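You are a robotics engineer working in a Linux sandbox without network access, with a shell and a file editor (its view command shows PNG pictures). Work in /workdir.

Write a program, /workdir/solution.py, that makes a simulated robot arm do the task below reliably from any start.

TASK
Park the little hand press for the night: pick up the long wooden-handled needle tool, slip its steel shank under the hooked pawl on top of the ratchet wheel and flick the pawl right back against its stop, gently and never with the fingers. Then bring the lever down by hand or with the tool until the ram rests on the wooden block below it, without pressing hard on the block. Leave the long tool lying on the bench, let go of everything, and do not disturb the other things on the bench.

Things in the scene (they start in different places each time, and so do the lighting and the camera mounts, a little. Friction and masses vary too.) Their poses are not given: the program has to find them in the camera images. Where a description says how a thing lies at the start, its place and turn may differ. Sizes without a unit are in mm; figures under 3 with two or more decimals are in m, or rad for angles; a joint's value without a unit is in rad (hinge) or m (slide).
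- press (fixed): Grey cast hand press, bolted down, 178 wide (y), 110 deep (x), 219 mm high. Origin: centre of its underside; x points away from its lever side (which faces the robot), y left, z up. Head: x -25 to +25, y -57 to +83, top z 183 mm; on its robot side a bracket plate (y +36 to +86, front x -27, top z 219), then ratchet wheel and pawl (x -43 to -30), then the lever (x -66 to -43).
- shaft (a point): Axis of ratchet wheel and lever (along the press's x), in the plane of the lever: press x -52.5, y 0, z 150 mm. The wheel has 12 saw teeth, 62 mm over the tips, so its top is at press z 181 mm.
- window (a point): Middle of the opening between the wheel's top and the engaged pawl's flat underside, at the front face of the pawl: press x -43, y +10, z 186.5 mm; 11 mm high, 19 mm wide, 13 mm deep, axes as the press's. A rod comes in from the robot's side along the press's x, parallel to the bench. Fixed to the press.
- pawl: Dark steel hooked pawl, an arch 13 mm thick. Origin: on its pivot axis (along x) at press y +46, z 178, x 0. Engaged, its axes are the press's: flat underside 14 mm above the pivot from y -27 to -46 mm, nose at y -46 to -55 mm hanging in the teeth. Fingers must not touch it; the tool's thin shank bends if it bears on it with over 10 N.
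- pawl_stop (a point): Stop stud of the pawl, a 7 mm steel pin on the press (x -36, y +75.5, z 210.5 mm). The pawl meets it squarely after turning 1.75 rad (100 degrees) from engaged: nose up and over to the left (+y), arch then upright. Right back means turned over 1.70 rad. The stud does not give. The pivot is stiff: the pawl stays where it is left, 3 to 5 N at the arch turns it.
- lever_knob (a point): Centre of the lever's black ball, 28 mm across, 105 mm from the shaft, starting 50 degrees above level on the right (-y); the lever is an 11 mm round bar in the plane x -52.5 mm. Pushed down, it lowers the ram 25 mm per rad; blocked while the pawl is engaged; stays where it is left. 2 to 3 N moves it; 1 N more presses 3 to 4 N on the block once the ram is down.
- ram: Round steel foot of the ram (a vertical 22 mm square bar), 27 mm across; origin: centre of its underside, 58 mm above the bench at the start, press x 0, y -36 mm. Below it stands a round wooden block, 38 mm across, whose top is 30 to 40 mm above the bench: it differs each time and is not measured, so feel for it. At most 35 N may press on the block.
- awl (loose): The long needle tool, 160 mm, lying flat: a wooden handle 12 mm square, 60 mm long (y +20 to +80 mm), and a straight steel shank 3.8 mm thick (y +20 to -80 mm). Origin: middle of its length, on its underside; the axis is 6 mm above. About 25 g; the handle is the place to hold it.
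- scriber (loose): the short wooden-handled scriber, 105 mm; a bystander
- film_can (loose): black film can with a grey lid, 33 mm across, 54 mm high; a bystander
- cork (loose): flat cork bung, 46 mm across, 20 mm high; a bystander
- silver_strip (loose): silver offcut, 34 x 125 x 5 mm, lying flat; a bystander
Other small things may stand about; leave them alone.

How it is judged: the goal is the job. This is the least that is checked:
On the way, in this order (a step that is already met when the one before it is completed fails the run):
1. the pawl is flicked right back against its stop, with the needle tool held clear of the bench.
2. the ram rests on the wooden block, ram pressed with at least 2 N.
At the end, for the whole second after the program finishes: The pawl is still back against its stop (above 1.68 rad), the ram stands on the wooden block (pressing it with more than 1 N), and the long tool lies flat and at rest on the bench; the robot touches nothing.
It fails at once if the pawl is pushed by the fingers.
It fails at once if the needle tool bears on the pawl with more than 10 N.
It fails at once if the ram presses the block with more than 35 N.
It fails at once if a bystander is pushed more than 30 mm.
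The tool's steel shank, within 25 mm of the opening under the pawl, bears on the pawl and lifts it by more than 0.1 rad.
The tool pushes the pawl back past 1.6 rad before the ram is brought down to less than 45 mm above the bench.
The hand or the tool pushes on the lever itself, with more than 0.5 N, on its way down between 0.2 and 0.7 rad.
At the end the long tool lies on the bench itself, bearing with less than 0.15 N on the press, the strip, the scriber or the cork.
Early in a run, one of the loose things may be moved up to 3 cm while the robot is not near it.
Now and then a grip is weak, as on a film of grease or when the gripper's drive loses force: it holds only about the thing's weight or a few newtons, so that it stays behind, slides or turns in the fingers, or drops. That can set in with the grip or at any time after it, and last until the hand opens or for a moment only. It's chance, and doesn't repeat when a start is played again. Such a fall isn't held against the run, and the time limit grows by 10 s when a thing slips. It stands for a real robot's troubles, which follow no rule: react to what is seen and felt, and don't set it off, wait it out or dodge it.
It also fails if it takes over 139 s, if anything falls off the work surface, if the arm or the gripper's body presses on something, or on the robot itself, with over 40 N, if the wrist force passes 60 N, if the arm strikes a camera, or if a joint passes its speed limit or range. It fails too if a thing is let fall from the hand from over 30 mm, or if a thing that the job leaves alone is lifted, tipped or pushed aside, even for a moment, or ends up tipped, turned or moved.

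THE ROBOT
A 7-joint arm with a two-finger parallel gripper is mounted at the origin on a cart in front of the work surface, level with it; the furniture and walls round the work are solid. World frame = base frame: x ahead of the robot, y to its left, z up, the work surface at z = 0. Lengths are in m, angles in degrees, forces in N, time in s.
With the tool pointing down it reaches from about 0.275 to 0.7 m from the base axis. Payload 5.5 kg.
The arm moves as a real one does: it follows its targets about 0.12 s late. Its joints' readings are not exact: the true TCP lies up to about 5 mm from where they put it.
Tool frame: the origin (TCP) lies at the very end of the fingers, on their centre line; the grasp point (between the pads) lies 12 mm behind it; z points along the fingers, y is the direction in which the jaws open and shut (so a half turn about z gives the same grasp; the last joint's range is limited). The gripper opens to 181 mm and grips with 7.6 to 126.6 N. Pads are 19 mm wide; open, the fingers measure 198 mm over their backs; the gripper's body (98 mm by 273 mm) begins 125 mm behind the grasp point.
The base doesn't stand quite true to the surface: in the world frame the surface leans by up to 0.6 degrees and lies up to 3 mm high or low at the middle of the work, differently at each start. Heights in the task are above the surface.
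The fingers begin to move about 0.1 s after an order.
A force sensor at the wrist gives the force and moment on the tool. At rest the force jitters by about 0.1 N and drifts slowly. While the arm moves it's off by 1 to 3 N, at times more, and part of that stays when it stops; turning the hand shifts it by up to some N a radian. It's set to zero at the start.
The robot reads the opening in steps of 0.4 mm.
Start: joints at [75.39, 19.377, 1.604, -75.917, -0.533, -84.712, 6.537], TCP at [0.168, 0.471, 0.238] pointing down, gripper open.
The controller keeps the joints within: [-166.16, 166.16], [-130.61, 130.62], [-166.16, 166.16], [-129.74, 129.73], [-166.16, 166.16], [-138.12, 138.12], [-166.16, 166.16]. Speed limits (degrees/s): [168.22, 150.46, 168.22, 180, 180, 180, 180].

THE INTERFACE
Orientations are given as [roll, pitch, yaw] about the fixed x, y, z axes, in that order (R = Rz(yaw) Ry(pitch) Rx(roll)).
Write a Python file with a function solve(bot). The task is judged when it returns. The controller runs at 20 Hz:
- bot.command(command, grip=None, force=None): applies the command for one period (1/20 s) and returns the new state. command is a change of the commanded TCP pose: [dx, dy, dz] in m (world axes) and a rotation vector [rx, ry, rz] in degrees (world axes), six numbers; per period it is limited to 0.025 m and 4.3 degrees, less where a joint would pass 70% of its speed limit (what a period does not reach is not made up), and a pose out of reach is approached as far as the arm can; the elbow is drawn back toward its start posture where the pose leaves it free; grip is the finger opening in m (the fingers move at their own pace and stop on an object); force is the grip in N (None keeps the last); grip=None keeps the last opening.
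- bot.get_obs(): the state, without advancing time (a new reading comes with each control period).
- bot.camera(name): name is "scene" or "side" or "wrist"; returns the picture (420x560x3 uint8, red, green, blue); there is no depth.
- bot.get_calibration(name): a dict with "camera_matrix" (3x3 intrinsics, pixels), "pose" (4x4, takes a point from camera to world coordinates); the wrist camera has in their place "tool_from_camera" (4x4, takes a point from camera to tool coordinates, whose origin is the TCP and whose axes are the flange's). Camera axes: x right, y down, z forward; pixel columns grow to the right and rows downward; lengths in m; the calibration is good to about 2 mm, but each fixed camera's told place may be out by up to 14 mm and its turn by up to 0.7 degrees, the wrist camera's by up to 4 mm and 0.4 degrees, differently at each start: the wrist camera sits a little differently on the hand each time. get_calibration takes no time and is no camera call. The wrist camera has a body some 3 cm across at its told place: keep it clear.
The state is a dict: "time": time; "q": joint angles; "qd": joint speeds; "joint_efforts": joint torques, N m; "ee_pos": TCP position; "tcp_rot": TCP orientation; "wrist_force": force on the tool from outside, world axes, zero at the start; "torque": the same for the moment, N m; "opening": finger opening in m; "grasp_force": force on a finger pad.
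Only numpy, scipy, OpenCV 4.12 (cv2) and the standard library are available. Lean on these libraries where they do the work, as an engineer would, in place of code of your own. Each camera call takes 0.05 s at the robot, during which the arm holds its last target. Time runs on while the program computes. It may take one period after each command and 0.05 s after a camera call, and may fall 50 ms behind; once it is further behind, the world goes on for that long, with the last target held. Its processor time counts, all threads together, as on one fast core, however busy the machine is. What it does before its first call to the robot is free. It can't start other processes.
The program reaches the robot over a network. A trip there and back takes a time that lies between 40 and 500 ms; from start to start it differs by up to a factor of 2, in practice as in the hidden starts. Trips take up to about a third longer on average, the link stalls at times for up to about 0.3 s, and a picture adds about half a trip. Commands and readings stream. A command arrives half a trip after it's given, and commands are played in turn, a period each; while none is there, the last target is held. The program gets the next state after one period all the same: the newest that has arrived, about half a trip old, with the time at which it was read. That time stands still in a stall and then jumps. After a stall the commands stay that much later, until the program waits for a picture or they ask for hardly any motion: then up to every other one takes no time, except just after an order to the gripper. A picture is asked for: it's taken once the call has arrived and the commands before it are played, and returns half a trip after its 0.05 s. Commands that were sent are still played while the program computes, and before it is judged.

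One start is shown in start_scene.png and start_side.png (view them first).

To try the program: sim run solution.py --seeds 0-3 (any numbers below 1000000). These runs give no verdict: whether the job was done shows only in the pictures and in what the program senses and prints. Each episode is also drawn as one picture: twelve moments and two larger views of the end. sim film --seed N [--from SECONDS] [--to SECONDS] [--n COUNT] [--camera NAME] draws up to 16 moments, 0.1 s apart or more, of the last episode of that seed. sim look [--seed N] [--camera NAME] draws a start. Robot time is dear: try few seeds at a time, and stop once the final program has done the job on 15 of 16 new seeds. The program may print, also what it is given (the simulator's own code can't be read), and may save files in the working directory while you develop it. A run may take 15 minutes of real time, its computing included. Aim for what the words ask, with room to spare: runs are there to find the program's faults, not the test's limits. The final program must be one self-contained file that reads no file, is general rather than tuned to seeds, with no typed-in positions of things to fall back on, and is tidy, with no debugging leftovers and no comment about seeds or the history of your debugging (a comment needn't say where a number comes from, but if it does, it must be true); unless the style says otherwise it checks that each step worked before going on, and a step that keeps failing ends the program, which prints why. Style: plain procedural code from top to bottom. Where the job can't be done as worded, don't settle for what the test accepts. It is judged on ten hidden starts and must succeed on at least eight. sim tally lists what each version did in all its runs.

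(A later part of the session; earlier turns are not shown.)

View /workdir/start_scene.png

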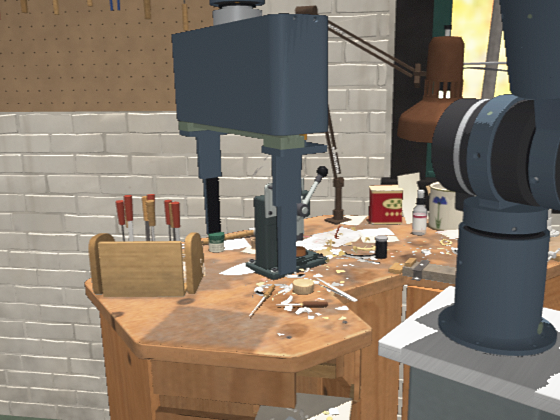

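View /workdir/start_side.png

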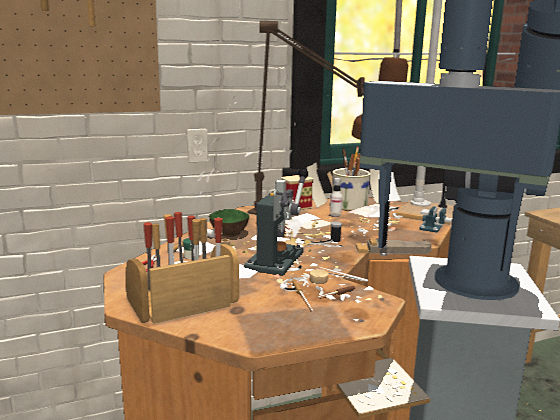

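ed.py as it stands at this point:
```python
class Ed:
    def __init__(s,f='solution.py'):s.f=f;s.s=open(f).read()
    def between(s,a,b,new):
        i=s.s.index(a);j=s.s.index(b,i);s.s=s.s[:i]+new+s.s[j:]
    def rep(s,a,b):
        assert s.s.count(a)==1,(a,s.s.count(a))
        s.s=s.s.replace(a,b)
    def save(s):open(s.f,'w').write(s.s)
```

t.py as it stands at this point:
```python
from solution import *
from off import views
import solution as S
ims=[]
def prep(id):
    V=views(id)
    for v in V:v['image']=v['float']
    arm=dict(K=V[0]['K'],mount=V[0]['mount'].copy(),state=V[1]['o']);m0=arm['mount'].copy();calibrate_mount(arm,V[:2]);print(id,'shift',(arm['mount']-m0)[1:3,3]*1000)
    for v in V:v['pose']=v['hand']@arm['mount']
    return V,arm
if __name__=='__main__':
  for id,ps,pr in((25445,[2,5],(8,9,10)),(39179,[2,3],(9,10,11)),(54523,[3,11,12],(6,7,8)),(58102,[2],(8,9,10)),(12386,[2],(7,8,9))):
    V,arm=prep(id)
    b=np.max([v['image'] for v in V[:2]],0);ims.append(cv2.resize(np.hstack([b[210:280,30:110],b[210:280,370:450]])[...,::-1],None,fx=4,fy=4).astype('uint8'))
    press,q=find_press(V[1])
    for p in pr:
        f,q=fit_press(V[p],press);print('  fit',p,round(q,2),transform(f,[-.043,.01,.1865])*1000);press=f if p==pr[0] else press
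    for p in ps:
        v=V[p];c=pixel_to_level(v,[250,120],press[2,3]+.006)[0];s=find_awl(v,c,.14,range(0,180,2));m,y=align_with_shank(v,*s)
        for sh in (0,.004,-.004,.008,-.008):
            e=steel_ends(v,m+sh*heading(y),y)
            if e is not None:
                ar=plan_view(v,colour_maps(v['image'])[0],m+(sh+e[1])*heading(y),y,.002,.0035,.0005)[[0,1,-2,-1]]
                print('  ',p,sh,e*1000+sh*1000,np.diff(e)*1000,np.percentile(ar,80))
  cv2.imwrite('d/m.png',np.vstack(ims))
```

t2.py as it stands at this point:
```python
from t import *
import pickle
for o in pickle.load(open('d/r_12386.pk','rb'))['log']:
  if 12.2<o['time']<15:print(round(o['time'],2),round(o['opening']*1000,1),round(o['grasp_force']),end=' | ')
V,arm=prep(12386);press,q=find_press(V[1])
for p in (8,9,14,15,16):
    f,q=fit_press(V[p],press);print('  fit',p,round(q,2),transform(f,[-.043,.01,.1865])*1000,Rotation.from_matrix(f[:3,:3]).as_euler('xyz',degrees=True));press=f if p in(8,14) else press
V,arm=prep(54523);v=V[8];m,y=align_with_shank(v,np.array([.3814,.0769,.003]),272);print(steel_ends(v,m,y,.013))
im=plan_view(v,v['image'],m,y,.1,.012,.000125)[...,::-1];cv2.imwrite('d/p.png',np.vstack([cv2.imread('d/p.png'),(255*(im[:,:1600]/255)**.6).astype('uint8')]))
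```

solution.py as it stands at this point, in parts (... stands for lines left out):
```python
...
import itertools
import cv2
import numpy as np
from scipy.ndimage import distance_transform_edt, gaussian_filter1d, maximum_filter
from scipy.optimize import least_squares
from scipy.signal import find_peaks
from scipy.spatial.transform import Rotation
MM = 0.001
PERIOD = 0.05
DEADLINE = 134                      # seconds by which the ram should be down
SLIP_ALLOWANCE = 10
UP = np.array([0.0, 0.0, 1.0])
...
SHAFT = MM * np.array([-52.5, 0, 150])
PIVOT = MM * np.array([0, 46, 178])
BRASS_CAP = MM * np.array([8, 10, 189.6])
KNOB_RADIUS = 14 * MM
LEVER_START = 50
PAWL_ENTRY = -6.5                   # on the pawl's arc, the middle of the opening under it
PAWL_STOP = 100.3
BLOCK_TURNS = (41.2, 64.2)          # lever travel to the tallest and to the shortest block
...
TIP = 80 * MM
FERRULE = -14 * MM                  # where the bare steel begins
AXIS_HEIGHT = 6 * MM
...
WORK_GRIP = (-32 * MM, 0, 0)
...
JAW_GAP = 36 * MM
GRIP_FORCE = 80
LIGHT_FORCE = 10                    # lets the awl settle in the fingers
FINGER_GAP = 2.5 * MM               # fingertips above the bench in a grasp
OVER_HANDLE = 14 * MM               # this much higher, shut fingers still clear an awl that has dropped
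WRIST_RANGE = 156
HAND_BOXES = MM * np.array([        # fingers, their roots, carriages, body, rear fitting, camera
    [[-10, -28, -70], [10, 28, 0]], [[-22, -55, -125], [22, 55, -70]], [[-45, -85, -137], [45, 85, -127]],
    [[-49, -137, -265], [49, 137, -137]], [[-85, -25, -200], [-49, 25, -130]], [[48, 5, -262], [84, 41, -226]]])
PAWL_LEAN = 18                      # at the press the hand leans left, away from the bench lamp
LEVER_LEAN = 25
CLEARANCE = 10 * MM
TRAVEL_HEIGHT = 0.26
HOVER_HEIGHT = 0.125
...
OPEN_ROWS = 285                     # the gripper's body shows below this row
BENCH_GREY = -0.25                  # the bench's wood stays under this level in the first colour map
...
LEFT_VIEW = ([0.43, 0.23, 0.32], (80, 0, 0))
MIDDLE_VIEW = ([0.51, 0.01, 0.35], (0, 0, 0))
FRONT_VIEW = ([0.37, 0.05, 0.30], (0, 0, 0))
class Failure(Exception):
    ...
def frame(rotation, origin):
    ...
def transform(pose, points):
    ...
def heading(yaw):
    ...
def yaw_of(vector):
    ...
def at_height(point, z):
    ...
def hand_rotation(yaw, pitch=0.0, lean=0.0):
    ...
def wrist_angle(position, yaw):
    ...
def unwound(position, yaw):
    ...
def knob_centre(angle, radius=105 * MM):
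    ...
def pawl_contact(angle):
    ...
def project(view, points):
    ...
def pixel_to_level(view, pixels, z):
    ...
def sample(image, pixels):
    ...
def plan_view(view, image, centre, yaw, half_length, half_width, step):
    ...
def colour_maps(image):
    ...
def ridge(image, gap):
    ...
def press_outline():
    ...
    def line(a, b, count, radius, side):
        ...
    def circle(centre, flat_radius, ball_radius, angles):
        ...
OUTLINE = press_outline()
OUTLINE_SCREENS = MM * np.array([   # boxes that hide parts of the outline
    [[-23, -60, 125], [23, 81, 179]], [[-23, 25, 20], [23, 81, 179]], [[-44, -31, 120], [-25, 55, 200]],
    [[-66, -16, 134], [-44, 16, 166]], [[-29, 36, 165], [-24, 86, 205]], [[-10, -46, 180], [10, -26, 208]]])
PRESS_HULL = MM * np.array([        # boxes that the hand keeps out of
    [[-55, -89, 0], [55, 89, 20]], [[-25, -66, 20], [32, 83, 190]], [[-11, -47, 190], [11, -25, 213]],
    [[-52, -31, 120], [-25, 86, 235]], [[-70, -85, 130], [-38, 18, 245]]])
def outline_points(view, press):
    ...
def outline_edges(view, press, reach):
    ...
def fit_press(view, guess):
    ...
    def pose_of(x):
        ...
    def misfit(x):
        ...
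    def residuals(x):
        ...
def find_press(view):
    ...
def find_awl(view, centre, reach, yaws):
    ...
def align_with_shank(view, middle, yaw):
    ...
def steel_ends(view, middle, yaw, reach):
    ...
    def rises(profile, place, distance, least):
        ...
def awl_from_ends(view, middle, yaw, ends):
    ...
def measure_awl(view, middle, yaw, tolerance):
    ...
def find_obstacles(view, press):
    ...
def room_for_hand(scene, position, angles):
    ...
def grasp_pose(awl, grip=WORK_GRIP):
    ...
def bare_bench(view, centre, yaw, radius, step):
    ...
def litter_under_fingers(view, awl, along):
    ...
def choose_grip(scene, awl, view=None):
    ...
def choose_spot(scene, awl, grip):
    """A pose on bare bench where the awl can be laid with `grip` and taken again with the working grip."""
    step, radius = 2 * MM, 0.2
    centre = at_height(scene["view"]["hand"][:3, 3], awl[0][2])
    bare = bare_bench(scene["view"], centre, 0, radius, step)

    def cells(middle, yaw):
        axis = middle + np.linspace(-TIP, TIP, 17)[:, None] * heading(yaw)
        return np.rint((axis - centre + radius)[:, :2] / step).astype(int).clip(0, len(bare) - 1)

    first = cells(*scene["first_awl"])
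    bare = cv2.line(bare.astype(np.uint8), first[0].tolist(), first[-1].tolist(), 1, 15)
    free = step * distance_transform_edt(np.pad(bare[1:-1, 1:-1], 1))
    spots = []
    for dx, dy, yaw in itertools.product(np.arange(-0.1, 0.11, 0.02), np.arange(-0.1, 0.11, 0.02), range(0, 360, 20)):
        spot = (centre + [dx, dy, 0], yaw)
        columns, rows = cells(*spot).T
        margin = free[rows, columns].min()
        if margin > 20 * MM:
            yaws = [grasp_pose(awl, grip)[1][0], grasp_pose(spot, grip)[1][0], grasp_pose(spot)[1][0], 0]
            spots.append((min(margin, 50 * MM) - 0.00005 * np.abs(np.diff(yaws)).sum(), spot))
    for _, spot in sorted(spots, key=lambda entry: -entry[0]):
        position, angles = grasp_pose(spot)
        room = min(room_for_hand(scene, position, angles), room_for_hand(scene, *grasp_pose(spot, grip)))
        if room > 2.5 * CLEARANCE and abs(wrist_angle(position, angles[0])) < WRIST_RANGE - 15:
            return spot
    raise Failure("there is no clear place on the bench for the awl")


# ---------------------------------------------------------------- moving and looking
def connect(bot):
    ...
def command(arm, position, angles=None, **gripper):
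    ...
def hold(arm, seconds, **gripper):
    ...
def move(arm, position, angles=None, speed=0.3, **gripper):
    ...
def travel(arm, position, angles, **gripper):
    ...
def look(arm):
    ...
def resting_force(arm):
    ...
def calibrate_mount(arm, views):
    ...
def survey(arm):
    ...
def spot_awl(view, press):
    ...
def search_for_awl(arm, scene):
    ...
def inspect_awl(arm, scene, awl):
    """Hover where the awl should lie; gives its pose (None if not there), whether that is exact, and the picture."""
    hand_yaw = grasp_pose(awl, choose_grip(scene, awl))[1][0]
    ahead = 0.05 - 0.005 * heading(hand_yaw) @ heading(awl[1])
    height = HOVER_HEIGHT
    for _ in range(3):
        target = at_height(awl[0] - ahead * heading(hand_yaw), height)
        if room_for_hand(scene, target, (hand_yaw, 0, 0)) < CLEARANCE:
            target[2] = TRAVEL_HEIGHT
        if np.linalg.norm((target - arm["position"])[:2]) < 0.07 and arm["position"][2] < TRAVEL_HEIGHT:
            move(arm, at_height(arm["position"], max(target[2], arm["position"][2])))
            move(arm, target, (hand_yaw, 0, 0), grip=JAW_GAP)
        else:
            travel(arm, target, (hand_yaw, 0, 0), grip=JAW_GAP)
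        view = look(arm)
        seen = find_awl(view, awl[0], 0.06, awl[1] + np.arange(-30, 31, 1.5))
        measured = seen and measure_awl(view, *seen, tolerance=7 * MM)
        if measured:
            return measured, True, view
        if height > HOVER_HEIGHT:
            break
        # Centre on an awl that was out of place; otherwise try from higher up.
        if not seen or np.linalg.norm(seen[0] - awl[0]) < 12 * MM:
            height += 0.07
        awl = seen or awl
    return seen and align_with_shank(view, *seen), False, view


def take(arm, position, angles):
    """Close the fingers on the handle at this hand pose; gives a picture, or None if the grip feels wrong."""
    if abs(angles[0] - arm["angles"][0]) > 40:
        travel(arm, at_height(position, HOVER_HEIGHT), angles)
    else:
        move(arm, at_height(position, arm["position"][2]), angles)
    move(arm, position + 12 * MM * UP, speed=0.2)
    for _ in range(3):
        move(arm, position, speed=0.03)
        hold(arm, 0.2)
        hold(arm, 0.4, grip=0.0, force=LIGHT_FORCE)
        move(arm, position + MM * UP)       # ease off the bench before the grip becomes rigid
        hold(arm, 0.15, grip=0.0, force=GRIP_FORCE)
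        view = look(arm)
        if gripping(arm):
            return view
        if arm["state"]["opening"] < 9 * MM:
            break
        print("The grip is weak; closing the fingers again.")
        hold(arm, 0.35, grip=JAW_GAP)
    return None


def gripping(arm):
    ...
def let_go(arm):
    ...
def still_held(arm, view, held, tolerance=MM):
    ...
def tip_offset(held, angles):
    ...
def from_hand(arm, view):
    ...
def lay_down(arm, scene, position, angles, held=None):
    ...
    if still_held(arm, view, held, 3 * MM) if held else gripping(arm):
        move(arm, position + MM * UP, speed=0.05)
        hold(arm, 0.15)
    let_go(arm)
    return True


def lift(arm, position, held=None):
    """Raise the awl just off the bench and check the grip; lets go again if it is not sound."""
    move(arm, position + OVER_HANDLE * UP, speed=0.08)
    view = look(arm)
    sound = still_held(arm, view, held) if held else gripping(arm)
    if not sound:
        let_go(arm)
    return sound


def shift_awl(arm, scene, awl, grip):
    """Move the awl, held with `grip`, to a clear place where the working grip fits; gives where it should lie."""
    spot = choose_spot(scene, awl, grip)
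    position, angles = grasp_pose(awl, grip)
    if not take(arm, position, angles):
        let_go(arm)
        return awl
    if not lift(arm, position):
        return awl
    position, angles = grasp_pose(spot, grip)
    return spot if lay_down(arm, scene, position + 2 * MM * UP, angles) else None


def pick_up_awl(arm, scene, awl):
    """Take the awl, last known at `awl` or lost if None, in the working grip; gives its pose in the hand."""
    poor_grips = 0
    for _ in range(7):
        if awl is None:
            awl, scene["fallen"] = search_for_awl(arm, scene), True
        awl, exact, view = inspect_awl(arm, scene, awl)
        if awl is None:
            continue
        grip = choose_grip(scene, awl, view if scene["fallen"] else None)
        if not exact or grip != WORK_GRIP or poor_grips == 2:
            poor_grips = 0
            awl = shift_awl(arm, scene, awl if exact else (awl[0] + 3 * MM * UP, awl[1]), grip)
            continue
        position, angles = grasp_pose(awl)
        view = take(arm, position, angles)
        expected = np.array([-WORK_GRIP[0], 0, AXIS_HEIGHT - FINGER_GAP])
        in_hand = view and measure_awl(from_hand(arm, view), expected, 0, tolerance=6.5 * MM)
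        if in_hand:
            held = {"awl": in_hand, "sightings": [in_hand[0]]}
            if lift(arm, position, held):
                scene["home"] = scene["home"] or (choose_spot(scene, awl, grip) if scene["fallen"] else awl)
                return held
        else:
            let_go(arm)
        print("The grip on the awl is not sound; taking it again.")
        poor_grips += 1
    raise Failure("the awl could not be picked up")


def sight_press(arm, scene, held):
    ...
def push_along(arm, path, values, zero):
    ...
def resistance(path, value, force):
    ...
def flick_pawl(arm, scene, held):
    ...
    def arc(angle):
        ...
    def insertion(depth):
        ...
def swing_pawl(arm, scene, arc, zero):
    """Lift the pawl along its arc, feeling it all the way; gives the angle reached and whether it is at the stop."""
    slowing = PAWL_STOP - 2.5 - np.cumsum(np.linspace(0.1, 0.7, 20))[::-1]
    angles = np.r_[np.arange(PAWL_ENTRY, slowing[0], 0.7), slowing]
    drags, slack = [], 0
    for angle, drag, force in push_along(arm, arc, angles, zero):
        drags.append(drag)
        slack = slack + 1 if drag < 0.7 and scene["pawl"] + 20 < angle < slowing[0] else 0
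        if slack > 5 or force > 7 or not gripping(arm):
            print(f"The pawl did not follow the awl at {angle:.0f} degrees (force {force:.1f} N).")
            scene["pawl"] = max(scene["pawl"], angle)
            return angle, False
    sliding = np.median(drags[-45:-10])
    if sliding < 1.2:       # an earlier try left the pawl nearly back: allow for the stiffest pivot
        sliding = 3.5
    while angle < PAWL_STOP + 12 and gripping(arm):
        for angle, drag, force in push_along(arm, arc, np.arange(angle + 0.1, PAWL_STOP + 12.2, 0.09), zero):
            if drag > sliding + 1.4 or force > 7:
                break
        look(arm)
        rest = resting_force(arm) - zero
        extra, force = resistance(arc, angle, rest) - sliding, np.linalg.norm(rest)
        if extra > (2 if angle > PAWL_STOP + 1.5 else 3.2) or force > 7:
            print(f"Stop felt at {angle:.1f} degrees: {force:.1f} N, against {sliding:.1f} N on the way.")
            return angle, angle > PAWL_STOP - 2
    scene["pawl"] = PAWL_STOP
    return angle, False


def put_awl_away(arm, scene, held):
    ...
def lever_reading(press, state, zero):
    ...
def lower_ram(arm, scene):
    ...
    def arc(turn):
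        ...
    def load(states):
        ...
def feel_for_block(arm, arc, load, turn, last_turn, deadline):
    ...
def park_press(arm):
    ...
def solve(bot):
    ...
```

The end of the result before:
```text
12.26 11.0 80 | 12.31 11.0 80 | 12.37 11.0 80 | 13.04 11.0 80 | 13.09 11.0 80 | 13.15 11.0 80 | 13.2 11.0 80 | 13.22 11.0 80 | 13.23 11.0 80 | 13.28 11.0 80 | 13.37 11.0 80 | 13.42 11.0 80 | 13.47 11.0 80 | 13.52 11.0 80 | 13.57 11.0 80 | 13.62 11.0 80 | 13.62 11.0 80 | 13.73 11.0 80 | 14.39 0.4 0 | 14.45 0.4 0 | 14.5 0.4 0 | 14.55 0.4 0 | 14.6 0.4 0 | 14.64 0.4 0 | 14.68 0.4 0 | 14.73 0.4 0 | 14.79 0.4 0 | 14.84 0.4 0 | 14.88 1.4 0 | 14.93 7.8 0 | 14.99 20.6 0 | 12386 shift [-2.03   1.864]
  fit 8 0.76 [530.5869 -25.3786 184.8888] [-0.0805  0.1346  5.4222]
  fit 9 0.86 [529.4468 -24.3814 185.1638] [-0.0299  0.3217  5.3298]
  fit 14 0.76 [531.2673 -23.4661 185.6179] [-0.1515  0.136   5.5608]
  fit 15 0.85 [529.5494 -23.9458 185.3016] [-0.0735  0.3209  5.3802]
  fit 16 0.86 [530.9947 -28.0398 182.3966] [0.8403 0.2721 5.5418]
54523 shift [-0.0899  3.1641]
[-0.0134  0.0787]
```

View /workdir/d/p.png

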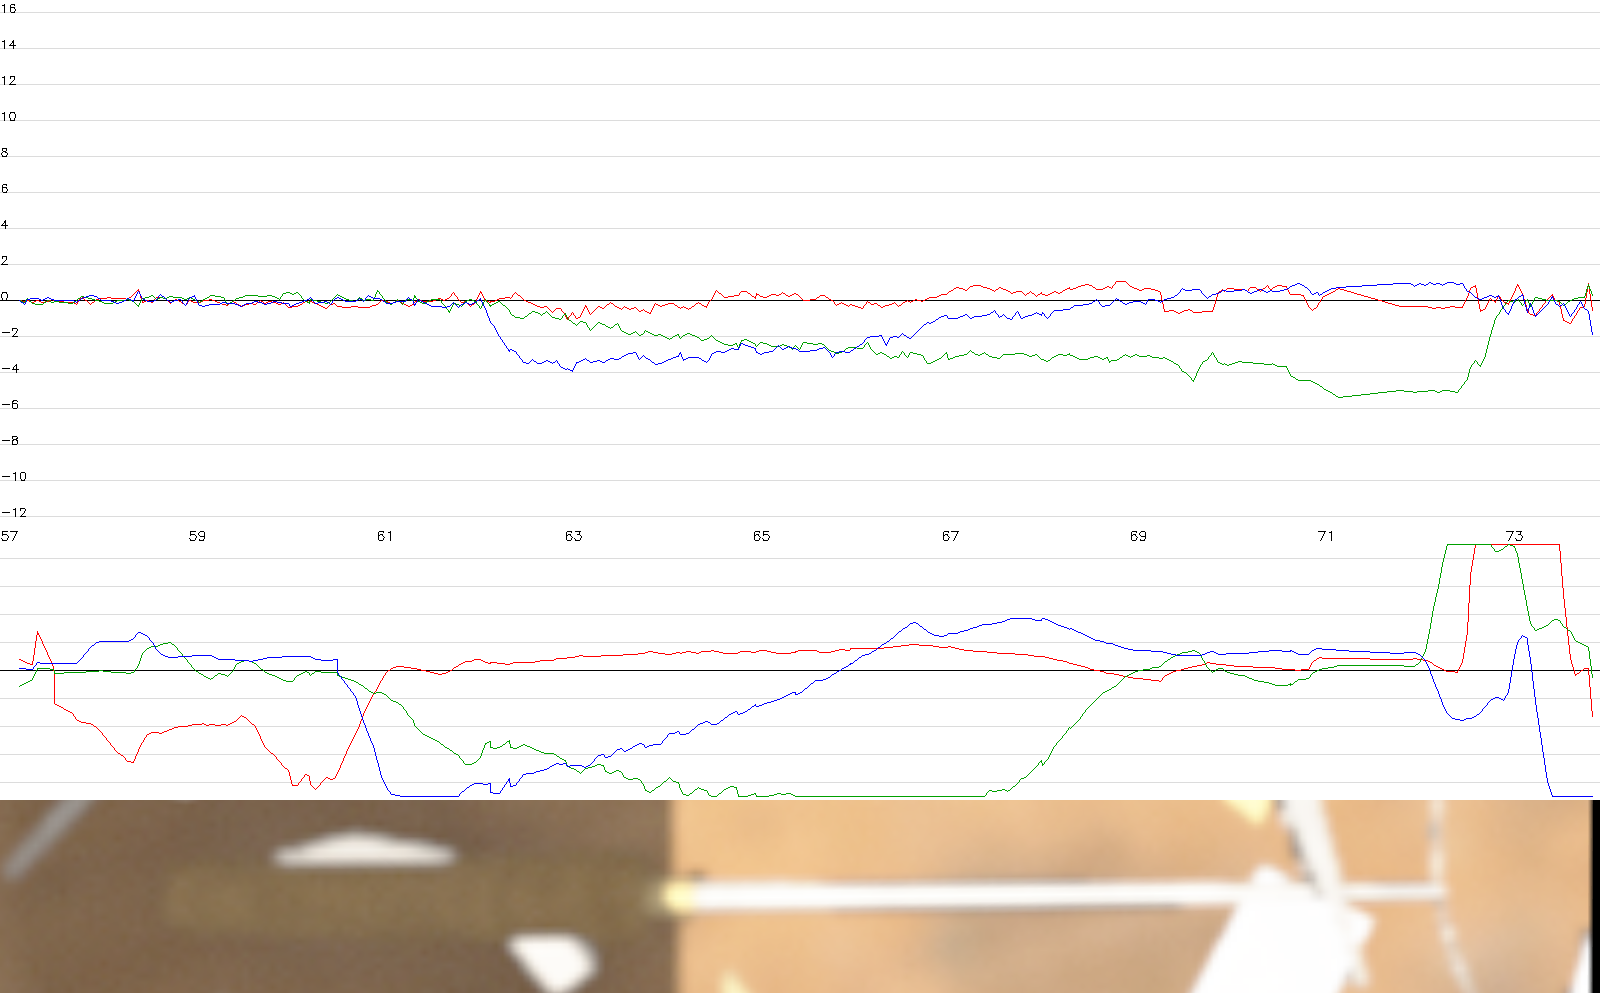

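```bash
cd /workdir; python3 - <<'E'
from ed import Ed
e=Ed()
e.between('def take','        hold(arm, 0.2)\n','''def lower_fingers(arm, position):
    """Lower the open fingers to `position`, the last bit by feel; gives a higher place if they touch down early."""
    move(arm, position + 14 * MM * UP, speed=0.2)
    move(arm, position + 5 * MM * UP, speed=0.025)
    free = np.median([state["wrist_force"][2] for state in arm["readings"][-10:]])
    for height in np.r_[np.linspace(5, 0, 26), np.zeros(10)]:
        command(arm, position + height * MM * UP)
        if arm["state"]["wrist_force"][2] > free + 6:
            position = at_height(position, arm["state"]["ee_pos"][2] + FINGER_GAP)
            move(arm, position + 8 * MM * UP, speed=0.05)
            hold(arm, 0.3)
            break
    return position


def take(arm, position, angles):
    """Close the fingers on the handle at this hand pose; gives a picture, or None if the grip feels wrong."""
    if abs(angles[0] - arm["angles"][0]) > 40:
        travel(arm, at_height(position, HOVER_HEIGHT), angles)
    else:
        move(arm, at_height(position, arm["position"][2]), angles)
    position = lower_fingers(arm, position)
    for _ in range(3):
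        if arm["position"][2] > position[2]:
            move(arm, position, speed=0.02)
''')
e.rep('''            move(arm, position, speed=0.02)
        hold(arm, 0.2)
''','''            move(arm, position, speed=0.02)
''')
e.rep('''def lift(arm, position, held=None):''','''def lift(arm, held=None):''')
e.rep('move(arm, position + OVER_HANDLE * UP, speed=0.08)','move(arm, arm["position"] + OVER_HANDLE * UP, speed=0.08)')
e.between('''    position, angles = grasp_pose(awl, grip)
    if not take''','''    position, angles = grasp_pose(spot, grip)''','''    position, angles = grasp_pose(awl, grip)
    if not take(arm, position, angles):
        let_go(arm)
        return awl
    spot = (spot[0] + arm["position"] - position - MM * UP, spot[1])
    if not lift(arm):
        return awl
''')
e.rep('''            if lift(arm, position, held):''','''            awl = (awl[0] + arm["position"] - position - MM * UP, awl[1])
            if lift(arm, held):''')
e.rep('tolerance=7 * MM','tolerance=5 * MM')
e.rep('''        if extra > (2 if angle > PAWL_STOP + 1.5 else 3.2) or force > 7:
            print(f"Stop felt at {angle:.1f} degrees: {force:.1f} N, against {sliding:.1f} N on the way.")
            return angle, angle > PAWL_STOP - 2
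''','''        if extra > (2 if angle > PAWL_STOP + 1.5 else 2.8) or force > 7:
            print(f"Stop felt at {angle:.1f} degrees: {force:.1f} N, against {sliding:.1f} N on the way.")
            return angle, angle > PAWL_STOP - 2.5
        angle += 0.5
''')
e.rep('PAWL_STOP + 12.2, 0.09','PAWL_STOP + 12.3, 0.09')
e.save()
E
cat solution.py wrap.py fB.py > devB.py; sim run devB.py --seeds 3,16
```

```text
seed 3: ran (126.42 s, 1.64 s of it while the program computed)
  peaks (forces smoothed over 0.04 s; joint_speed as a share of its limit): {'wrist_N': 27.65, 'joint_speed': 0.54}
  printed:
    id 54523
      [5.7 p1] find_press [515.5 -31.1  -2.7] -15.6 q0.63
      [5.7 p1] spot_awl [389.5 255.5   3.3] 294.0
      [5.7 p1] choose_grip ((-0.032, 0, 0), np.float64(0.069))
      [10.6 p2] measure_awl [406.3 256.7   5.3] 295.6
      [10.6 p2] choose_grip ((-0.032, 0, 0), np.float64(0.065))
      [16.5 p3] measure_awl [33.2 -0.2  2. ] 0.3
      [18.1 p4] still_held (True, array([ 0. , -0.1]))
      [22.9 p5] still_held (True, array([ 0. , -0.2]))
      [22.9 p5] sight_press (True, array([517.9, -28.9,  -4.6]), '')
    INJECT 24.075
      [26.6 p6] still_held (False, None)
      [27.3 p6] flick_pawl False
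    The awl has dropped from the fingers.
    The pawl is not back yet; taking a fresh grip on the awl.
      [30.2 p7] spot_awl [409.7 286.7   1.4] 112.0
      [30.2 p7] choose_grip ((-0.032, 0, 0), np.float64(0.02))
      [34.9 p8] measure_awl [411.4 284.6   3.7] 113.2
      [34.9 p8] choose_grip ((-0.032, 0, 0), np.float64(0.022))
      [40.9 p9] measure_awl [32.1 -0.2  2.7] 0.2
      [42.5 p10] still_held (True, array([0., 0.]))
      [48.0 p11] still_held (True, array([0. , 0.2]))
      [48.0 p11] sight_press (True, array([518.4, -28.8,  -3.1]), '')
      [51.5 p12] still_held (True, array([0., 0.]))
    Stop felt at 105.4 degrees: 6.5 N, against 2.7 N on the way.
        gap to pawl mm 3.2 max 6.5
      [69.7 p13] flick_pawl True
      [75.0 p14] still_held (True, array([-0.1,  0.3]))
      [76.6 p14] choose_grip ((-0.032, 0, 0), np.float64(0.065))
      [79.0 p15] measure_awl [405.8 257.9   4.5] 296.1
    Block felt after 54.6 degrees: 6.8 N more on the knob.
      [123.8 p17] feel_for_block (np.float64(39.8), np.float64(0.5))
      [124.2 p17] lower_ram ('trip', np.float64(0.59))
    The press is parked.
seed 16: ran (34.71 s, 1.6 s of it while the program computed)
  peaks (forces smoothed over 0.04 s; joint_speed as a share of its limit): {'wrist_N': 2.47, 'joint_speed': 0.55}
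  printed:
    id 62451
      [5.1 p1] find_press [462.7 109.7   2.1] 21.6 q0.74
      [5.1 p1] spot_awl [510.2 358.3   8.1] 178.0
      [5.1 p1] choose_grip ((-0.032, 0, 0), np.float64(0.013))
      [10.8 p2] measure_awl [505.5 347.7   6.2] 177.5
      [10.8 p2] choose_grip ((-0.032, 0, 0), np.float64(0.018))
      [16.3 p3] measure_awl [31.7 -0.1  4.5] 0.1
      [17.6 p4] still_held (True, array([0., 0.]))
      [22.8 p5] still_held (True, array([ 0. , -0.2]))
      [22.8 p5] sight_press (True, array([463.1, 111.7,   3.1]), '')
    INJECT 23.9833
      [25.9 p6] still_held (False, None)
      [26.7 p6] flick_pawl False
    The awl has dropped from the fingers.
    The pawl is not back yet; taking a fresh grip on the awl.
      [29.3 p7] spot_awl [319.6 109.4   9.1] 38.0
      [29.3 p7] choose_grip ((-0.05, 0, 0), np.float64(0.02))
      [32.7 p8] measure_awl [316.8 102.2   8.4] 38.0
      [32.7 p8] choose_grip ((-0.032, 0, 12), np.float64(0.042))
    Stopped: there is no clear place on the bench for the awl.
seed 3 drawn, picture: /workdir/pics/film_33_3.png
seed 16 drawn, picture: /workdir/pics/film_33_16.png
2 run
```

```bash
cd /workdir; python3 - <<'E'
from ed import Ed
e=Ed()
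e.between('    spots = []','    raise Failure("there is no clear place','''    spots = []
    offsets = np.arange(-0.12, 0.13, 0.02)
    for dx, dy, yaw in itertools.product(offsets, offsets, range(0, 360, 20)):
        spot = (centre + [dx, dy, 0], yaw)
        columns, rows = cells(*spot).T
        margin = free[rows, columns].min()
        if margin > 12 * MM:
            yaws = [grasp_pose(awl, grip)[1][0], grasp_pose(spot, grip)[1][0], grasp_pose(spot)[1][0], 0]
            spots.append((min(margin, 50 * MM) - 0.00005 * np.abs(np.diff(yaws)).sum(), spot))
    spots.sort(key=lambda entry: -entry[0])
    for least_room, count in ((2.5 * CLEARANCE, 60), (1.4 * CLEARANCE, 600)):
        for _, spot in spots[:count]:
            position, angles = grasp_pose(spot)
            if abs(wrist_angle(position, angles[0])) < WRIST_RANGE - 10 and all(
                    room_for_hand(scene, *grasp_pose(spot, g)) > least_room for g in (WORK_GRIP, grip)):
                return spot
''')
e.save()
E
cat > t2.py <<'E'
from t import *
import time,pickle
ims=[]
for id in (62451,54523,25445,39179,79211,23381,58102,12386,25131):
    V,arm=prep(id);press,q=find_press(V[1]);a=spot_awl(V[0],press)
    sc=dict(press=press,view=V[0],obstacles=find_obstacles(V[0],press),first_awl=a)
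    c=at_height(V[0]['hand'][:3,3],a[0][2]);b=bare_bench(V[0],c,0,.2,.002);im=plan_view(V[0],V[0]['image'],c,0,.2,.2,.002)[...,::-1].copy();im[~b]*=.35;im=cv2.resize(im,None,fx=3,fy=3).astype('uint8')
    for p in sc['obstacles'][::3]:
        if p[2]>.1:cv2.circle(im,((p-c+.2)[:2]/.002*3).astype(int).tolist(),1,(255,0,0))
    for g in [(-.032,0,12),(-.032,0,-25),(-.05,180,0),(-.066,180,25),(-.032,0,25)]:
        t=time.process_time()
        try:
            s=choose_spot(sc,a,g);P=[((s[0]+k*heading(s[1])-c+.2)[:2]/.002*3).astype(int).tolist() for k in(-.08,.08)];cv2.arrowedLine(im,*P,(0,255,0),2)
            print('   ',g,s,round(room_for_hand(sc,*grasp_pose(s)),3),round(time.process_time()-t,2))
        except Failure as e:print('   ',g,e)
    ims.append(im)
cv2.imwrite('d/m.png',np.vstack([np.hstack(ims[i:i+3]) for i in (0,3,6)]))
L=pickle.load(open('d/r_54523.pk','rb'))['log'];F=np.array([o['wrist_force'] for o in L]);i=np.linalg.norm(F,axis=1).argmax()
for o in L[i-14:i+6]:print(round(o['time'],2),o['cp']*1000,o['ee_pos']*1000,o['wrist_force'],o['fn'])
E
OMP_NUM_THREADS=1 python3 t2.py
```

View /workdir/d/m.png

```text
62451 shift [0.2448 2.7821]
    (-0.032, 0, 12) (array([0.5104, 0.351 , 0.0081]), 0) 0.015 0.11
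    (-0.032, 0, -25) (array([0.4304, 0.351 , 0.0081]), 20) 0.016 0.13
    (-0.05, 180, 0) (array([0.4704, 0.291 , 0.0081]), 300) 0.044 0.11
    (-0.066, 180, 25) (array([0.4904, 0.351 , 0.0081]), 0) 0.015 0.13
    (-0.032, 0, 25) (array([0.5104, 0.351 , 0.0081]), 0) 0.015 0.11
54523 shift [-0.0899  3.1641]
    (-0.032, 0, 12) (array([0.4902, 0.3107, 0.0033]), 0) 0.051 0.09
    (-0.032, 0, -25) (array([0.4102, 0.2507, 0.0033]), 20) 0.066 0.11
    (-0.05, 180, 0) (array([0.4902, 0.3107, 0.0033]), 0) 0.051 0.09
    (-0.066, 180, 25) (array([0.4302, 0.2707, 0.0033]), 0) 0.081 0.1
    (-0.032, 0, 25) (array([0.4902, 0.3107, 0.0033]), 0) 0.051 0.1
25445 shift [2.6978 1.473 ]
    (-0.032, 0, 12) (array([0.4105, 0.2711, 0.0072]), 40) 0.071 0.1
    (-0.032, 0, -25) (array([0.4305, 0.2511, 0.0072]), 20) 0.103 0.11
    (-0.05, 180, 0) (array([0.4305, 0.2111, 0.0072]), 160) 0.031 0.12
    (-0.066, 180, 25) (array([0.4305, 0.2311, 0.0072]), 140) 0.033 0.11
    (-0.032, 0, 25) (array([0.4105, 0.2711, 0.0072]), 40) 0.071 0.1
39179 shift [-1.2075  0.2355]
    (-0.032, 0, 12) (array([0.4105, 0.2711, 0.0069]), 40) 0.062 0.09
    (-0.032, 0, -25) (array([0.4105, 0.2311, 0.0069]), 140) 0.036 0.11
    (-0.05, 180, 0) (array([0.4305, 0.2111, 0.0069]), 340) 0.102 0.1
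    (-0.066, 180, 25) (array([0.4305, 0.2111, 0.0069]), 340) 0.102 0.1
    (-0.032, 0, 25) (array([0.4105, 0.2711, 0.0069]), 40) 0.062 0.1
79211 shift [3.6625 3.5403]
    (-0.032, 0, 12) (array([0.4105, 0.271 , 0.0035]), 40) 0.065 0.09
    (-0.032, 0, -25) (array([0.4305, 0.251 , 0.0035]), 20) 0.097 0.1
    (-0.05, 180, 0) (array([0.4305, 0.271 , 0.0035]), 0) 0.116 0.1
    (-0.066, 180, 25) (array([0.4305, 0.271 , 0.0035]), 0) 0.116 0.1
    (-0.032, 0, 25) (array([0.4105, 0.271 , 0.0035]), 40) 0.065 0.1
23381 shift [-0.8521  3.7733]
    (-0.032, 0, 12) (array([0.4303, 0.2707, 0.0084]), 20) 0.041 0.1
    (-0.032, 0, -25) (array([0.4103, 0.2507, 0.0084]), 20) 0.048 0.1
    (-0.05, 180, 0) (array([0.4703, 0.3107, 0.0084]), 0) 0.065 0.1
    (-0.066, 180, 25) (array([0.4703, 0.3107, 0.0084]), 0) 0.065 0.1
    (-0.032, 0, 25) (array([0.4303, 0.2707, 0.0084]), 20) 0.041 0.09
58102 shift [-0.8763  2.4772]
    (-0.032, 0, 12) (array([0.4304, 0.2113, 0.0082]), 340) 0.101 0.1
    (-0.032, 0, -25) (array([0.4304, 0.2113, 0.0082]), 340) 0.101 0.1
    (-0.05, 180, 0) (array([0.4304, 0.2113, 0.0082]), 340) 0.101 0.1
    (-0.066, 180, 25) (array([0.4304, 0.2113, 0.0082]), 340) 0.101 0.1
    (-0.032, 0, 25) (array([0.4304, 0.2113, 0.0082]), 340) 0.101 0.09
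12386 shift [-2.03   1.864]
    (-0.032, 0, 12) (array([0.4703, 0.3113, 0.0057]), 0) 0.081 0.11
    (-0.032, 0, -25) (array([0.4303, 0.2513, 0.0057]), 340) 0.123 0.11
    (-0.05, 180, 0) (array([0.4703, 0.3113, 0.0057]), 0) 0.081 0.1
    (-0.066, 180, 25) (array([0.4703, 0.3113, 0.0057]), 0) 0.081 0.1
    (-0.032, 0, 25) (array([0.4703, 0.3113, 0.0057]), 0) 0.081 0.1
25131 shift [-0.2705 -1.6511]
    (-0.032, 0, 12) (array([0.4901, 0.311 , 0.0071]), 0) 0.063 0.08
    (-0.032, 0, -25) (array([0.4301, 0.251 , 0.0071]), 20) 0.04 0.1
    (-0.05, 180, 0) (array([0.4901, 0.311 , 0.0071]), 0) 0.063 0.09
    (-0.066, 180, 25) (array([0.4901, 0.311 , 0.0071]), 0) 0.063 0.08
    (-0.032, 0, 25) (array([0.4901, 0.311 , 0.0071]), 0) 0.063 0.08
14.93 [392.4446 285.5289   2.755 ] [392.4706 285.6552   1.9006] [-1.2289 -2.6059 -0.386 ] ['command', '_cmd', 'command', 'move']
14.93 [392.4446 285.5289   2.755 ] [392.4708 285.6853   1.9137] [-1.222  -2.589  -0.3164] ['command', '_cmd', 'command', 'hold']
14.93 [392.4446 285.5289   2.755 ] [392.4708 285.6853   1.9137] [-1.222  -2.589  -0.3164] ['command', '_cmd', 'command', 'hold']
14.93 [392.4446 285.5289   2.755 ] [392.4708 285.6853   1.9137] [-1.222  -2.589  -0.3164] ['command', '_cmd', 'command', 'hold']
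15.06 [392.4446 285.5289   2.755 ] [392.445  285.6108   1.8384] [-1.272  -2.444   0.5604] ['command', '_cmd', 'command', 'hold']
15.11 [392.4446 285.5289   2.755 ] [392.4197 285.6424   1.8166] [-1.7094 -2.4454  2.    ] ['command', '_cmd', 'command', 'hold']
15.2 [392.4446 285.5289   2.755 ] [392.4483 285.6359   1.8203] [-2.3055 -2.6254  4.883 ] ['command', '_cmd', 'command', 'hold']
15.25 [392.4446 285.5289   2.755 ] [392.463  285.6205   1.8025] [-2.7453 -2.5441  6.528 ] ['command', '_cmd', 'command', 'hold']
15.36 [392.4446 285.5289   2.755 ] [392.441 285.644   1.789] [-3.5337 -2.9879  9.1284] ['command', '_cmd', 'command', 'hold']
15.41 [392.4446 285.5289   2.755 ] [392.4287 285.6451   1.7682] [-3.683  -3.0532  9.5221] ['command', '_cmd', 'command', 'hold']
15.46 [392.4446 285.5289   2.755 ] [392.4461 285.6315   1.7797] [-3.721  -2.9186  9.5265] ['command', '_cmd', 'command', 'hold']
16.51 [392.4446 285.5289   2.755 ] [392.6068 285.6632   1.7105] [-8.8578 -4.823  26.0416] ['command', '_cmd', 'command', 'hold']
16.56 [392.4446 285.5289   3.2386] [392.5916 285.6685   1.7227] [-9.0282 -4.76   26.1308] ['command', '_cmd', 'command', 'move']
16.62 [392.4446 285.5289   4.9886] [392.6119 285.6892   1.7273] [-8.9355 -4.7813 26.1608] ['command', '_cmd', 'command', 'move']
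16.67 [392.4446 285.5289   8.005 ] [392.6029 285.6915   1.7181] [-8.8934 -4.7431 26.2637] ['command', '_cmd', 'command', 'move']
16.72 [392.4446 285.5289  11.505 ] [392.5873 285.7069   1.708 ] [-8.888  -4.7914 26.1377] ['command', '_cmd', 'command', 'move']
16.76 [392.4446 285.5289  14.5213] [392.601  285.6886   1.7142] [-8.8604 -4.7511 26.185 ] ['command', '_cmd', 'command', 'move']
16.81 [392.4446 285.5289  16.2713] [392.6082 285.6718   1.7179] [-8.9475 -4.7921 26.1687] ['command', '_cmd', 'command', 'move']
16.86 [392.4446 285.5289  16.755 ] [392.62   285.7177   1.7426] [-8.9706 -4.7867 26.1645] ['command', '_cmd', 'command', 'move']
16.9 [392.4446 285.5289  16.755 ] [392.5956 285.682    1.7062] [-8.8526 -4.7927 26.1522] ['command', '_cmd', 'command', 'hold']
```

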